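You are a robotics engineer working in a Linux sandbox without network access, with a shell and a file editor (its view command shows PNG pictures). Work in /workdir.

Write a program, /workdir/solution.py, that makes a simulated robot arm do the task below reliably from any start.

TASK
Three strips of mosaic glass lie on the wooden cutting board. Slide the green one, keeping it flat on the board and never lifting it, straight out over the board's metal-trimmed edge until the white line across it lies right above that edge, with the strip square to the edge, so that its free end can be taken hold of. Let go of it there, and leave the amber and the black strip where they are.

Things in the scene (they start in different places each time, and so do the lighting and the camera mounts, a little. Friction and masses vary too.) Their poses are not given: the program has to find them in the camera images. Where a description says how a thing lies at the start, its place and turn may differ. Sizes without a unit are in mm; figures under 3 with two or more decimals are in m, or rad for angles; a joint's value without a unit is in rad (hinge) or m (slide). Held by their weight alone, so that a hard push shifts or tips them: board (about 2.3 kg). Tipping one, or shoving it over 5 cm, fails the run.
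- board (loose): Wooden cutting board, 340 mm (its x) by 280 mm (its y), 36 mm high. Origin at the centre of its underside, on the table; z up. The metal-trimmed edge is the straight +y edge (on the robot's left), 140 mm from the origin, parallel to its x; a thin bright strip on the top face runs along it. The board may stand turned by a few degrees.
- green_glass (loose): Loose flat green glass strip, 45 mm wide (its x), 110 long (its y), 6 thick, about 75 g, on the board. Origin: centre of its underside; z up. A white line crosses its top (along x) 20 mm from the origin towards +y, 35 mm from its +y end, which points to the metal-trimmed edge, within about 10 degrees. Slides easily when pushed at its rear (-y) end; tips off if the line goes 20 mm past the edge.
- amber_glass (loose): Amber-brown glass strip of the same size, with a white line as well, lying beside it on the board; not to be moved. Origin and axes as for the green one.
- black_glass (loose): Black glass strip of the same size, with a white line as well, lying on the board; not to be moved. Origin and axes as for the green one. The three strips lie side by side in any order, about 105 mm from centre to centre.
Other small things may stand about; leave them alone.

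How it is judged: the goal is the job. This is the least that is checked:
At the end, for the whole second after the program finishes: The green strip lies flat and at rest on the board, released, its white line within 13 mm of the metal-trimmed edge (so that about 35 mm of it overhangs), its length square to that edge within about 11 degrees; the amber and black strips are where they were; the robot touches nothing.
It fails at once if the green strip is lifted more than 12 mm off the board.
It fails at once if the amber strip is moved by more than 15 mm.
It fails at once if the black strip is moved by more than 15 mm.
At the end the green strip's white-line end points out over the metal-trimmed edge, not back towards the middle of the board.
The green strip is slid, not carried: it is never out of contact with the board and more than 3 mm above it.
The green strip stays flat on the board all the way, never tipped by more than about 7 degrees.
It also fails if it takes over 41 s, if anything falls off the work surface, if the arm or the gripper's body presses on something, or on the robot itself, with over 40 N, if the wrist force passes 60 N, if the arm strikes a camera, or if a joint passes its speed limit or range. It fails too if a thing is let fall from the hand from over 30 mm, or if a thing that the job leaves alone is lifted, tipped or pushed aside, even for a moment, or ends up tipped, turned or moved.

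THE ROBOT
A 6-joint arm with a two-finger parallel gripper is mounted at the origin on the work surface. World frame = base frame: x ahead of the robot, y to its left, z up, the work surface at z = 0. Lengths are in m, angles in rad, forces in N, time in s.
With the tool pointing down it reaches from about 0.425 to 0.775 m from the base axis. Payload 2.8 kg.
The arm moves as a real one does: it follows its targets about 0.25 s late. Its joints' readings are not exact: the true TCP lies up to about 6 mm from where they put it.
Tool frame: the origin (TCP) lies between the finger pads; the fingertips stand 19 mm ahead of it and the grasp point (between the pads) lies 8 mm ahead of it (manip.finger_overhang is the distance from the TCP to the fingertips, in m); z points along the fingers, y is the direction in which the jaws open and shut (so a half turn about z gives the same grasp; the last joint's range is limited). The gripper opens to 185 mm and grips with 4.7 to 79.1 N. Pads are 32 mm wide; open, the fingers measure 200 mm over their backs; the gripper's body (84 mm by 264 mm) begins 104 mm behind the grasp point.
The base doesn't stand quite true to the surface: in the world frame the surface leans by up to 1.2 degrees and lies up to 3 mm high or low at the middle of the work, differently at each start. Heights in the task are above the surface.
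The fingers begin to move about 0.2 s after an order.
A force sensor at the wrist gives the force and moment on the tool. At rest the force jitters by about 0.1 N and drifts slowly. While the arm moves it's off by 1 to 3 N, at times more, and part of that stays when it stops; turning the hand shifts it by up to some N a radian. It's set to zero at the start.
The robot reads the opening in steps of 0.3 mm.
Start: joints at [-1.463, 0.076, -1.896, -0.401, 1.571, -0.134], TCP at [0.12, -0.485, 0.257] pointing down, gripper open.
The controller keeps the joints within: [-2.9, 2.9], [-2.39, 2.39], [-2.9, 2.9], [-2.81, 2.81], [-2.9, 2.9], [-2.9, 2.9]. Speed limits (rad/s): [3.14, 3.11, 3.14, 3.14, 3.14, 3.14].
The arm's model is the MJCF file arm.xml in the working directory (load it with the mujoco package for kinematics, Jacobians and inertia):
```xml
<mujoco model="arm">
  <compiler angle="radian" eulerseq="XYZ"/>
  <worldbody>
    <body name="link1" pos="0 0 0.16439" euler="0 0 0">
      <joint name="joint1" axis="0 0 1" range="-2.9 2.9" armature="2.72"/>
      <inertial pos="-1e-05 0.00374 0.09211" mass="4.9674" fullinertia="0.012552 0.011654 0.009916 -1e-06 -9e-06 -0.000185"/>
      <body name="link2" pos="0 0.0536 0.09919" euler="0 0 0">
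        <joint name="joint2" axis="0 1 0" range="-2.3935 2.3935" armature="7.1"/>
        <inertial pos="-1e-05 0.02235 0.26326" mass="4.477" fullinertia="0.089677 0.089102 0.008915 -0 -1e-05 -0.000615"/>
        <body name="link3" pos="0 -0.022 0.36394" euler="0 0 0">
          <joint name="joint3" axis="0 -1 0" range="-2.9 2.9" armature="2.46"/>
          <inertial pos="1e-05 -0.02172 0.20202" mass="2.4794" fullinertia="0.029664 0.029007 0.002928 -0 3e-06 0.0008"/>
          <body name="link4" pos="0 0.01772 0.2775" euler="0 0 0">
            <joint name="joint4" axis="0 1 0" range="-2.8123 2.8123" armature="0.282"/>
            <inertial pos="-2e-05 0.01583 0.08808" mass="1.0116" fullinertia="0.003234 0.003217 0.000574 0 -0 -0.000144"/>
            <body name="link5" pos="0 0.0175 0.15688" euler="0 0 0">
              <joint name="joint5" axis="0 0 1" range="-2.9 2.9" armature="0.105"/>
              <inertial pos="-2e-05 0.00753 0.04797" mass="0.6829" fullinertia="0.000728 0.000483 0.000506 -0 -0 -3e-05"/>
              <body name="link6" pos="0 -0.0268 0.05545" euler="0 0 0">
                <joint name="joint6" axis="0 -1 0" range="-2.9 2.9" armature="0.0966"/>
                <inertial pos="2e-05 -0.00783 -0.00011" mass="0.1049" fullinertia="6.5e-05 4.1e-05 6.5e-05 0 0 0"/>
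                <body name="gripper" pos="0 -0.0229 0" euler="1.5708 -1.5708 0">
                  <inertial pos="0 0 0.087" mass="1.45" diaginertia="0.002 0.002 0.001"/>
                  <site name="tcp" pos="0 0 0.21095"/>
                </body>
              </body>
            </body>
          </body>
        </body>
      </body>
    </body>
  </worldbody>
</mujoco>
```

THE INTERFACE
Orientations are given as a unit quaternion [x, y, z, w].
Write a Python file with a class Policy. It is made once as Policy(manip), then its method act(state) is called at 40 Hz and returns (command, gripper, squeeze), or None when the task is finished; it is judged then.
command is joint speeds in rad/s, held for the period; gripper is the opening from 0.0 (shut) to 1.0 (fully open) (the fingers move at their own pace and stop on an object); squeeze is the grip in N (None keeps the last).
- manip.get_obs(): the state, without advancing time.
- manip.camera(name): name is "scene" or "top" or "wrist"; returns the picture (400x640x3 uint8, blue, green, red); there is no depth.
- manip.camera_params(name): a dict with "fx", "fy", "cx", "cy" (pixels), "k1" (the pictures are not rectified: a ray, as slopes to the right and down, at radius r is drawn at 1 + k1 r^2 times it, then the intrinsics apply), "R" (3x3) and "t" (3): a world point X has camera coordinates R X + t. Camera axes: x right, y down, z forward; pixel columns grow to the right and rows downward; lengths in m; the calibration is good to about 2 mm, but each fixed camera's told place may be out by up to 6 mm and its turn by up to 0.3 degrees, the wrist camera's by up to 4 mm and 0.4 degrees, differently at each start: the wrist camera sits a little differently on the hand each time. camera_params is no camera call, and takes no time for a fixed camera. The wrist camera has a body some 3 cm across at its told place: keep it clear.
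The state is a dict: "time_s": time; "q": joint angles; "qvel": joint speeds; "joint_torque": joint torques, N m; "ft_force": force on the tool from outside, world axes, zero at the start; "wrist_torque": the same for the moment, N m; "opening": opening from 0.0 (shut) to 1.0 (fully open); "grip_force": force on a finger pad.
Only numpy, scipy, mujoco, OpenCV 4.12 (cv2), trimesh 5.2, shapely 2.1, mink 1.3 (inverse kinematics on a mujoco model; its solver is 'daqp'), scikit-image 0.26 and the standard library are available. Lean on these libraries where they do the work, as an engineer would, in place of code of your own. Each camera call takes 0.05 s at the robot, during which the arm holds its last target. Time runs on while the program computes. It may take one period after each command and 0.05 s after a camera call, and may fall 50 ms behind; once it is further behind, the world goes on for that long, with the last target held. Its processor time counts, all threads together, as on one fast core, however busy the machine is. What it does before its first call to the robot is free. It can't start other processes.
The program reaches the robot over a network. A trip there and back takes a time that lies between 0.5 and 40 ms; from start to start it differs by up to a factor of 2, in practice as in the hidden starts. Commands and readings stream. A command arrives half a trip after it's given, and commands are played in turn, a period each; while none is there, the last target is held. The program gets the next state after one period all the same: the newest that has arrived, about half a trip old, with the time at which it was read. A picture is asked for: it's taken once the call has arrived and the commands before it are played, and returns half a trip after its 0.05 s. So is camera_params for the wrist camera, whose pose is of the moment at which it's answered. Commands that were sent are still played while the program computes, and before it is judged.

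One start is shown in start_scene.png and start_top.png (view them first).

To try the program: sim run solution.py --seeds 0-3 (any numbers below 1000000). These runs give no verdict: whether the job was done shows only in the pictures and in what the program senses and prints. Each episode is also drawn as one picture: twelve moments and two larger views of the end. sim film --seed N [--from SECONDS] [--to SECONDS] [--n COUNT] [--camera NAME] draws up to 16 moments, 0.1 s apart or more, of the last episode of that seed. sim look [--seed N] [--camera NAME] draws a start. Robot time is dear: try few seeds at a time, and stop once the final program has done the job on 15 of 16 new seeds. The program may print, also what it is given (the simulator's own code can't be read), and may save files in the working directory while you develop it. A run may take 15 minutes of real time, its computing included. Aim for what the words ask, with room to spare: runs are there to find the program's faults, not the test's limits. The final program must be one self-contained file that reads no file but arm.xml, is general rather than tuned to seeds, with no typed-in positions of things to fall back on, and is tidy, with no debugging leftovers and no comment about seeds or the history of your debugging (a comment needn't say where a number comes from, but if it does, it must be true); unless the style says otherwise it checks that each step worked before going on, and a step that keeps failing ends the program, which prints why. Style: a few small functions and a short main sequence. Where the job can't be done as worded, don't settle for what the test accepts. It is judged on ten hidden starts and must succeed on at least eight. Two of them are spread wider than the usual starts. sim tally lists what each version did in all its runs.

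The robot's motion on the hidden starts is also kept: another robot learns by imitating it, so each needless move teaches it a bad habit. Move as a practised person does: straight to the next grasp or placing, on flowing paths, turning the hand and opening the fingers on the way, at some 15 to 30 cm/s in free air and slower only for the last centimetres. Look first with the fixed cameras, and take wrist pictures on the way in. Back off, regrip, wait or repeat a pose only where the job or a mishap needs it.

View /workdir/start_scene.png

View /workdir/start_top.png

```bash
cd /workdir; ls -la; cat arm.xml; sim --help; sim run --help; sim look --help; sim film --help; nproc
```

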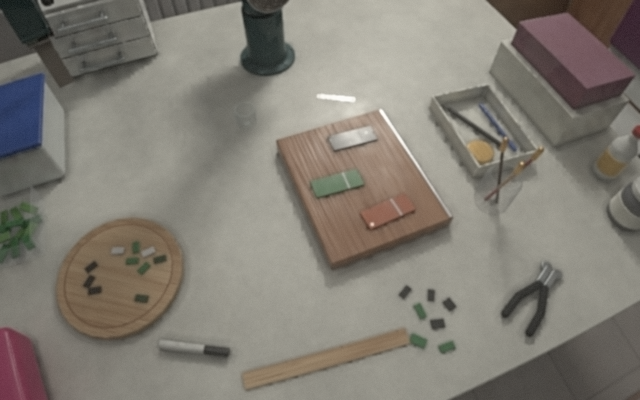

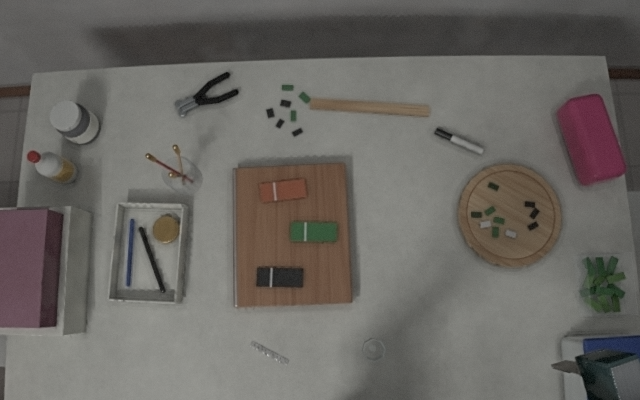

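```text
total 620
drwxr-xr-x  3 agent agent   4096 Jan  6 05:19 .
drwxr-xr-x 23 root  root    4096 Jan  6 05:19 ..
-rw-r--r--  1 agent agent   2077 Jan  1  1970 arm.xml
drwxr-xr-x  2 agent agent   4096 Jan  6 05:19 pics
-rw-r--r--  1 agent agent 311569 Jan  1  1970 start_scene.png
-rw-r--r--  1 agent agent 302671 Jan  1  1970 start_top.png
<mujoco model="arm">
  <compiler angle="radian" eulerseq="XYZ"/>
  <worldbody>
    <body name="link1" pos="0 0 0.16439" euler="0 0 0">
      <joint name="joint1" axis="0 0 1" range="-2.9 2.9" armature="2.72"/>
      <inertial pos="-1e-05 0.00374 0.09211" mass="4.9674" fullinertia="0.012552 0.011654 0.009916 -1e-06 -9e-06 -0.000185"/>
      <body name="link2" pos="0 0.0536 0.09919" euler="0 0 0">
        <joint name="joint2" axis="0 1 0" range="-2.3935 2.3935" armature="7.1"/>
        <inertial pos="-1e-05 0.02235 0.26326" mass="4.477" fullinertia="0.089677 0.089102 0.008915 -0 -1e-05 -0.000615"/>
        <body name="link3" pos="0 -0.022 0.36394" euler="0 0 0">
          <joint name="joint3" axis="0 -1 0" range="-2.9 2.9" armature="2.46"/>
          <inertial pos="1e-05 -0.02172 0.20202" mass="2.4794" fullinertia="0.029664 0.029007 0.002928 -0 3e-06 0.0008"/>
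          <body name="link4" pos="0 0.01772 0.2775" euler="0 0 0">
            <joint name="joint4" axis="0 1 0" range="-2.8123 2.8123" armature="0.282"/>
            <inertial pos="-2e-05 0.01583 0.08808" mass="1.0116" fullinertia="0.003234 0.003217 0.000574 0 -0 -0.000144"/>
            <body name="link5" pos="0 0.0175 0.15688" euler="0 0 0">
              <joint name="joint5" axis="0 0 1" range="-2.9 2.9" armature="0.105"/>
              <inertial pos="-2e-05 0.00753 0.04797" mass="0.6829" fullinertia="0.000728 0.000483 0.000506 -0 -0 -3e-05"/>
              <body name="link6" pos="0 -0.0268 0.05545" euler="0 0 0">
                <joint name="joint6" axis="0 -1 0" range="-2.9 2.9" armature="0.0966"/>
                <inertial pos="2e-05 -0.00783 -0.00011" mass="0.1049" fullinertia="6.5e-05 4.1e-05 6.5e-05 0 0 0"/>
                <body name="gripper" pos="0 -0.0229 0" euler="1.5708 -1.5708 0">
                  <inertial pos="0 0 0.087" mass="1.45" diaginertia="0.002 0.002 0.001"/>
                  <site name="tcp" pos="0 0 0.21095"/>
                </body>
              </body>
            </body>
          </body>
        </body>
      </body>
    </body>
  </worldbody>
</mujoco>usage: sim [-h] {run,look,film,tally} ...

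positional arguments:
  {run,look,film,tally}

options:
  -h, --help            show this help message and exit
usage: sim run [-h] [--seeds SEEDS] [--film] program

positional arguments:
  program

options:
  -h, --help     show this help message and exit
  --seeds SEEDS
  --film
usage: sim look [-h] [--seed SEED] [--camera CAMERA]

options:
  -h, --help       show this help message and exit
  --seed SEED
  --camera CAMERA
usage: sim film [-h] [--seed SEED] [--from START] [--to STOP] [--n N]
                [--camera CAMERA]

options:
  -h, --help       show this help message and exit
  --seed SEED
  --from START
  --to STOP
  --n N
  --camera CAMERA
4
```

```bash
cd /workdir; for s in 0 1 2 3 4 5; do sim look --seed $s --camera top; done; sim look --seed 0 --camera wrist; sim look --seed 0; ls pics
```

```text
picture: /workdir/pics/look_1.png
picture: /workdir/pics/look_2.png
picture: /workdir/pics/look_3.png
picture: /workdir/pics/look_4.png
picture: /workdir/pics/look_5.png
picture: /workdir/pics/look_6.png
picture: /workdir/pics/look_7.png
picture: /workdir/pics/look_8.png
look_1.png
look_2.png
look_3.png
look_4.png
look_5.png
look_6.png
look_7.png
look_8.png
```

```bash
cd /workdir; python -c "
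import cv2,numpy as np
I=[cv2.imread(f'pics/look_{i}.png') for i in range(1,9)]
print([i.shape for i in I])
cv2.imwrite('m.png',np.vstack([np.hstack(I[i:i+2]) for i in range(0,8,2)]))"
```

View /workdir/m.png

```text
[(400, 640, 3), (400, 640, 3), (400, 640, 3), (400, 640, 3), (400, 640, 3), (400, 640, 3), (400, 640, 3), (400, 640, 3)]
```

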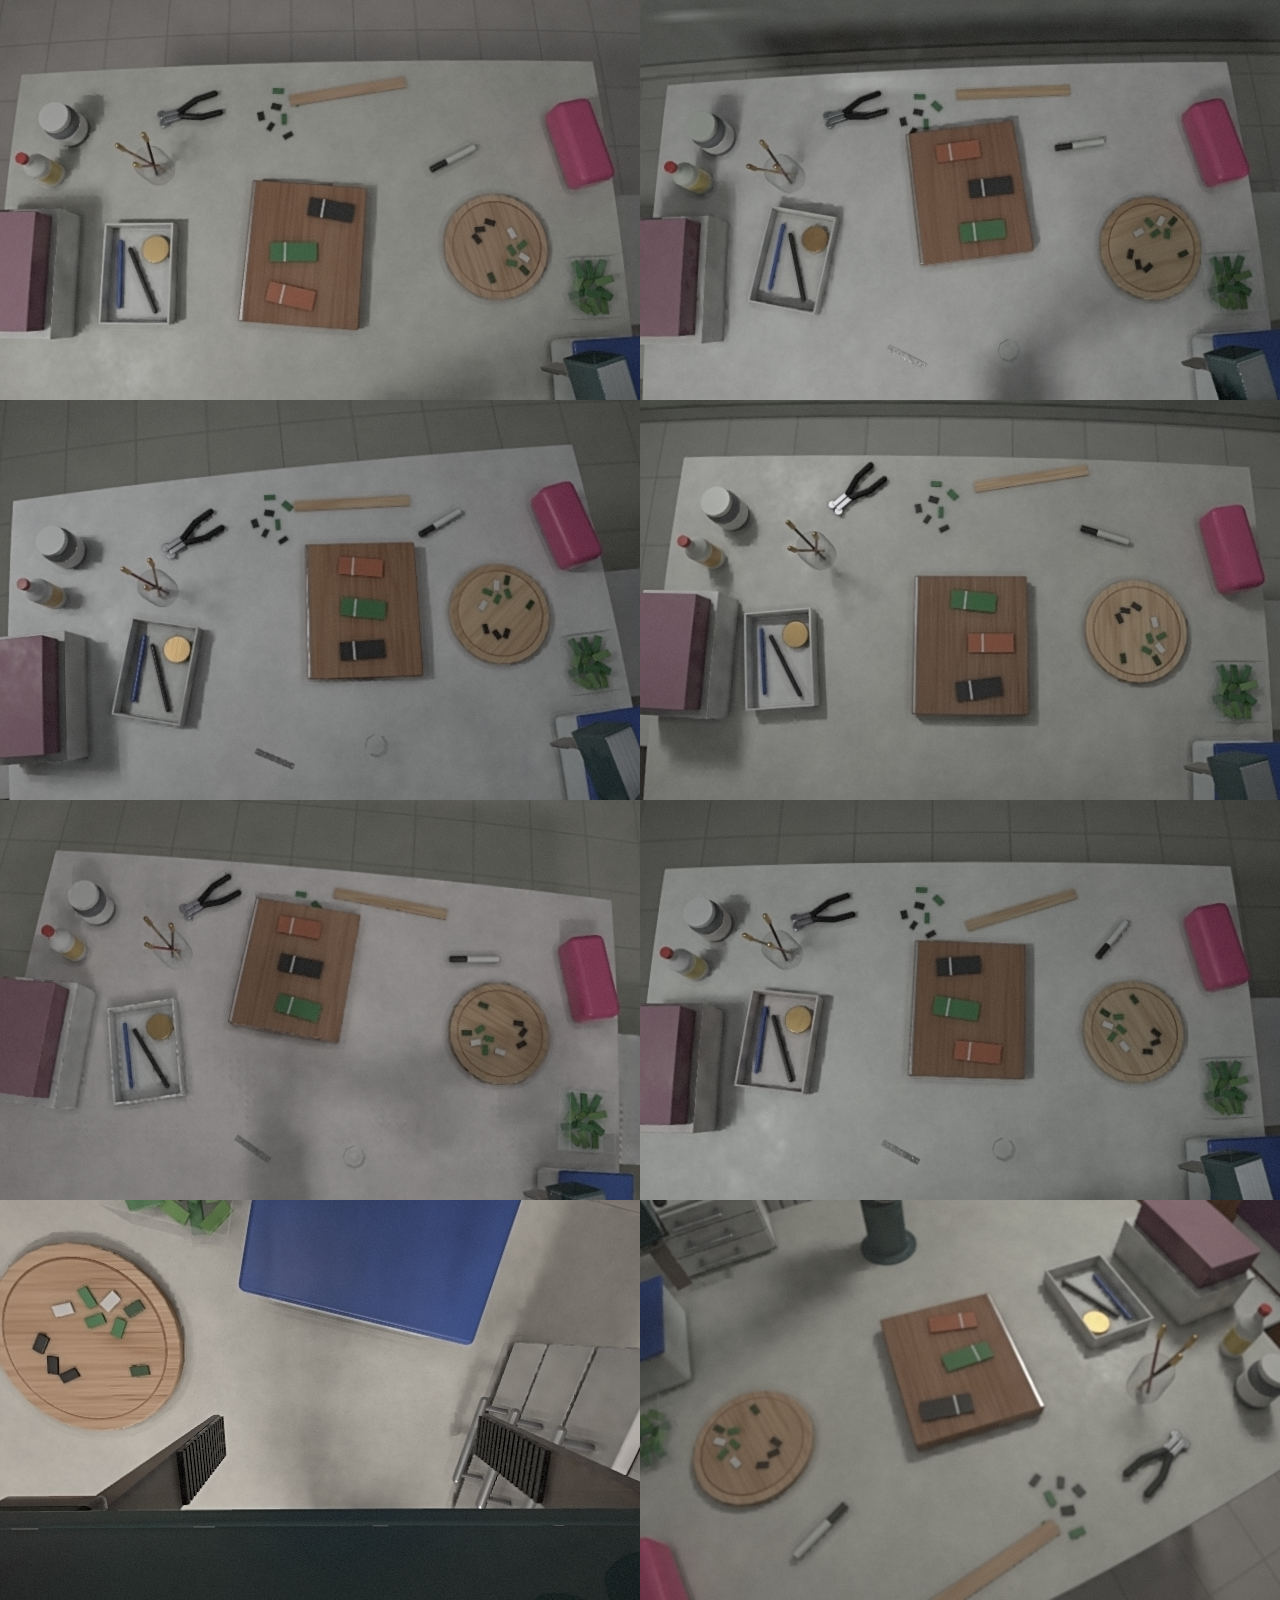

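```bash
cd /workdir; mkdir -p d; cat > probe0.py <<'E'
import numpy as np, pickle, time, glob
class Policy:
    def __init__(s,m): s.m=m
    def act(s,st):
        m=s.m; o={'st':st,'fo':m.finger_overhang}
        for c in ('top','scene','wrist'):
            o[c]=(m.camera(c),m.camera_params(c)); print(c,m.get_obs()['time_s'])
        n=len(glob.glob('/workdir/d/s*.pkl'))
        pickle.dump(o,open(f'/workdir/d/s{n}.pkl','wb'))
        print(n,[a for a in dir(m) if not a.startswith('_')])
        return None
E
time sim run probe0.py --seeds 0-7; python -c "
import pickle,numpy as np,mujoco
np.set_printoptions(precision=4,suppress=True)
m=mujoco.MjModel.from_xml_path('arm.xml');d=mujoco.MjData(m)
for i in range(3):
  o=pickle.load(open(f'd/s{i}.pkl','rb'));print(o['st'],o['fo'])
  for c in ('top','scene','wrist'):
    p=o[c][1];R=np.array(p['R']);t=np.array(p['t']);print(c,{k:v for k,v in p.items() if k not in 'Rt'},-R.T@t,R[2])
  d.qpos[:]=o['st']['q'];mujoco.mj_kinematics(m,d);T=d.site_xmat[0].reshape(3,3);print(d.site_xpos[0],T,T.T@(-R.T@t-d.site_xpos[0]),T.T@R.T,sep='\n')
"
```

```text
seed 0: ran (1.46 s)
  peaks (forces smoothed over 0.04 s; joint_speed as a share of its limit): {'wrist_N': 0.03, 'joint_speed': 0.0}
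  printed:
    top 0.05
    scene 0.1
    wrist 0.1583
    0 ['MotionError', 'camera', 'camera_params', 'finger_overhang', 'get_obs']
seed 1: ran (1.46 s)
  peaks (forces smoothed over 0.04 s; joint_speed as a share of its limit): {'wrist_N': 0.02, 'joint_speed': 0.0}
  printed:
    top 0.05
    scene 0.1083
    wrist 0.1583
    3 ['MotionError', 'camera', 'camera_params', 'finger_overhang', 'get_obs']
seed 2: ran (1.46 s)
  peaks (forces smoothed over 0.04 s; joint_speed as a share of its limit): {'wrist_N': 0.02, 'joint_speed': 0.0}
  printed:
    top 0.05
    scene 0.1083
    wrist 0.1583
    1 ['MotionError', 'camera', 'camera_params', 'finger_overhang', 'get_obs']
seed 3: ran (1.46 s)
  peaks (forces smoothed over 0.04 s; joint_speed as a share of its limit): {'wrist_N': 0.14, 'joint_speed': 0.0}
  printed:
    top 0.05
    scene 0.1083
    wrist 0.1583
    2 ['MotionError', 'camera', 'camera_params', 'finger_overhang', 'get_obs']
seed 4: ran (1.46 s)
  peaks (forces smoothed over 0.04 s; joint_speed as a share of its limit): {'wrist_N': 0.14, 'joint_speed': 0.0}
  printed:
    top 0.05
    scene 0.1083
    wrist 0.1583
    4 ['MotionError', 'camera', 'camera_params', 'finger_overhang', 'get_obs']
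seed 5: ran (1.46 s)
  peaks (forces smoothed over 0.04 s; joint_speed as a share of its limit): {'wrist_N': 0.02, 'joint_speed': 0.0}
  printed:
    top 0.05
    scene 0.1083
    wrist 0.1583
    5 ['MotionError', 'camera', 'camera_params', 'finger_overhang', 'get_obs']
seed 6: ran (1.46 s)
  peaks (forces smoothed over 0.04 s; joint_speed as a share of its limit): {'wrist_N': 0.02, 'joint_speed': 0.0}
  printed:
    top 0.05
    scene 0.1
    wrist 0.1583
    7 ['MotionError', 'camera', 'camera_params', 'finger_overhang', 'get_obs']
seed 7: ran (1.46 s)
  peaks (forces smoothed over 0.04 s; joint_speed as a share of its limit): {'wrist_N': 0.02, 'joint_speed': 0.0}
  printed:
    top 0.05
    scene 0.1083
    wrist 0.1583
    6 ['MotionError', 'camera', 'camera_params', 'finger_overhang', 'get_obs']
8 run
{'time_s': 0.0, 'q': array([-1.463 ,  0.0767, -1.8964, -0.4005,  1.5708, -0.134 ]), 'qvel': array([ 0.0013, -0.0007, -0.0022, -0.0012, -0.0017,  0.    ]), 'joint_torque': array([ -0.0492, -27.1672,  18.142 ,  -5.4397,  -0.0112,   0.0116]), 'ft_force': array([0., 0., 0.]), 'wrist_torque': array([-0.    , -0.0005,  0.0003]), 'grip_force': 0.0, 'opening': 1.0004713403402319} 0.019
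top {'fx': 480.0869116884218, 'fy': 480.0869116884218, 'cx': 321.0356056168157, 'cy': 206.6490043588828, 'k1': -0.10048719905510468} [ 0.3466 -0.04    1.1755] [ 0.1994  0.0078 -0.9799]
scene {'fx': 413.0201383727283, 'fy': 413.0201383727283, 'cx': 323.31386976729283, 'cy': 199.3182794734854, 'k1': -0.10599706594237474} [ 0.9465 -0.198   0.8008] [-0.4465  0.2105 -0.8697]
wrist {'fx': 297.5427726256014, 'fy': 297.5427726256014, 'cx': 321.7586997477489, 'cy': 198.45825957888636, 'k1': 0.01015626889200435} [ 0.1562 -0.5502  0.4483] [-0.0533  0.2177 -0.9746]
[ 0.1197 -0.485   0.2567]
[[ 0.2395 -0.9709 -0.0002]
 [-0.9709 -0.2395  0.0019]
 [-0.0019 -0.0003 -1.    ]]
[ 0.0717 -0.0199 -0.1917]
[[-0.0001 -0.975  -0.2223]
 [ 1.     -0.0001 -0.0001]
 [ 0.0001 -0.2223  0.975 ]]
{'time_s': 0.0, 'q': array([-1.463 ,  0.0767, -1.8964, -0.4005,  1.5708, -0.134 ]), 'qvel': array([-0.0004, -0.0009,  0.0008,  0.001 ,  0.0015, -0.0013]), 'joint_torque': array([ -0.15  , -27.154 ,  18.1564,  -5.4446,  -0.0162,  -0.0212]), 'ft_force': array([0., 0., 0.]), 'wrist_torque': array([-0.0001,  0.0008,  0.0006]), 'grip_force': 0.0, 'opening': 1.0004713403402319} 0.019
top {'fx': 480.0869116884218, 'fy': 480.0869116884218, 'cx': 321.0356056168157, 'cy': 206.6490043588828, 'k1': -0.10048719905510468} [ 0.3359 -0.016   1.1981] [ 0.2066 -0.0111 -0.9784]
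scene {'fx': 413.0201383727283, 'fy': 413.0201383727283, 'cx': 323.31386976729283, 'cy': 199.3182794734854, 'k1': -0.10599706594237474} [ 0.9627 -0.1938  0.7844] [-0.4536  0.1925 -0.8702]
wrist {'fx': 297.5427726256014, 'fy': 297.5427726256014, 'cx': 321.7586997477489, 'cy': 198.45825957888636, 'k1': 0.01015626889200435} [ 0.1562 -0.5502  0.4483] [-0.0533  0.2177 -0.9746]
[ 0.1197 -0.485   0.2567]
[[ 0.2395 -0.9709 -0.0002]
 [-0.9709 -0.2395  0.0019]
 [-0.0019 -0.0003 -1.    ]]
[ 0.0717 -0.0199 -0.1917]
[[-0.0001 -0.975  -0.2223]
 [ 1.     -0.0001 -0.0001]
 [ 0.0001 -0.2223  0.975 ]]
{'time_s': 0.0, 'q': array([-1.463 ,  0.0768, -1.8965, -0.4005,  1.5708, -0.134 ]), 'qvel': array([-0.0009,  0.0011,  0.0001,  0.0009, -0.0006, -0.001 ]), 'joint_torque': array([ -0.4312, -20.4096,  23.764 ,  -5.3997,  -0.03  ,  -0.0045]), 'ft_force': array([0., 0., 0.]), 'wrist_torque': array([-0.0044,  0.0007,  0.0033]), 'grip_force': 0.0, 'opening': 1.0004713403402319} 0.019
top {'fx': 480.0869116884218, 'fy': 480.0869116884218, 'cx': 321.0356056168157, 'cy': 206.6490043588828, 'k1': -0.10048719905510468} [ 0.3294 -0.0231  1.1934] [ 0.1928  0.0158 -0.9811]
scene {'fx': 413.0201383727283, 'fy': 413.0201383727283, 'cx': 323.31386976729283, 'cy': 199.3182794734854, 'k1': -0.10599706594237474} [ 0.9491 -0.2029  0.7916] [-0.4368  0.2028 -0.8764]
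wrist {'fx': 297.5427726256014, 'fy': 297.5427726256014, 'cx': 321.7586997477489, 'cy': 198.45825957888636, 'k1': 0.01015626889200435} [ 0.1562 -0.5502  0.4483] [-0.0533  0.2177 -0.9746]
[ 0.1197 -0.485   0.2567]
[[ 0.2395 -0.9709 -0.0002]
 [-0.9709 -0.2395  0.0019]
 [-0.0019 -0.0003 -1.    ]]
[ 0.0717 -0.0199 -0.1917]
[[-0.0001 -0.975  -0.2222]
 [ 1.     -0.0001 -0.    ]
 [ 0.     -0.2222  0.975 ]]

real	0m5.257s
user	0m0.024s
sys	0m0.004s
```

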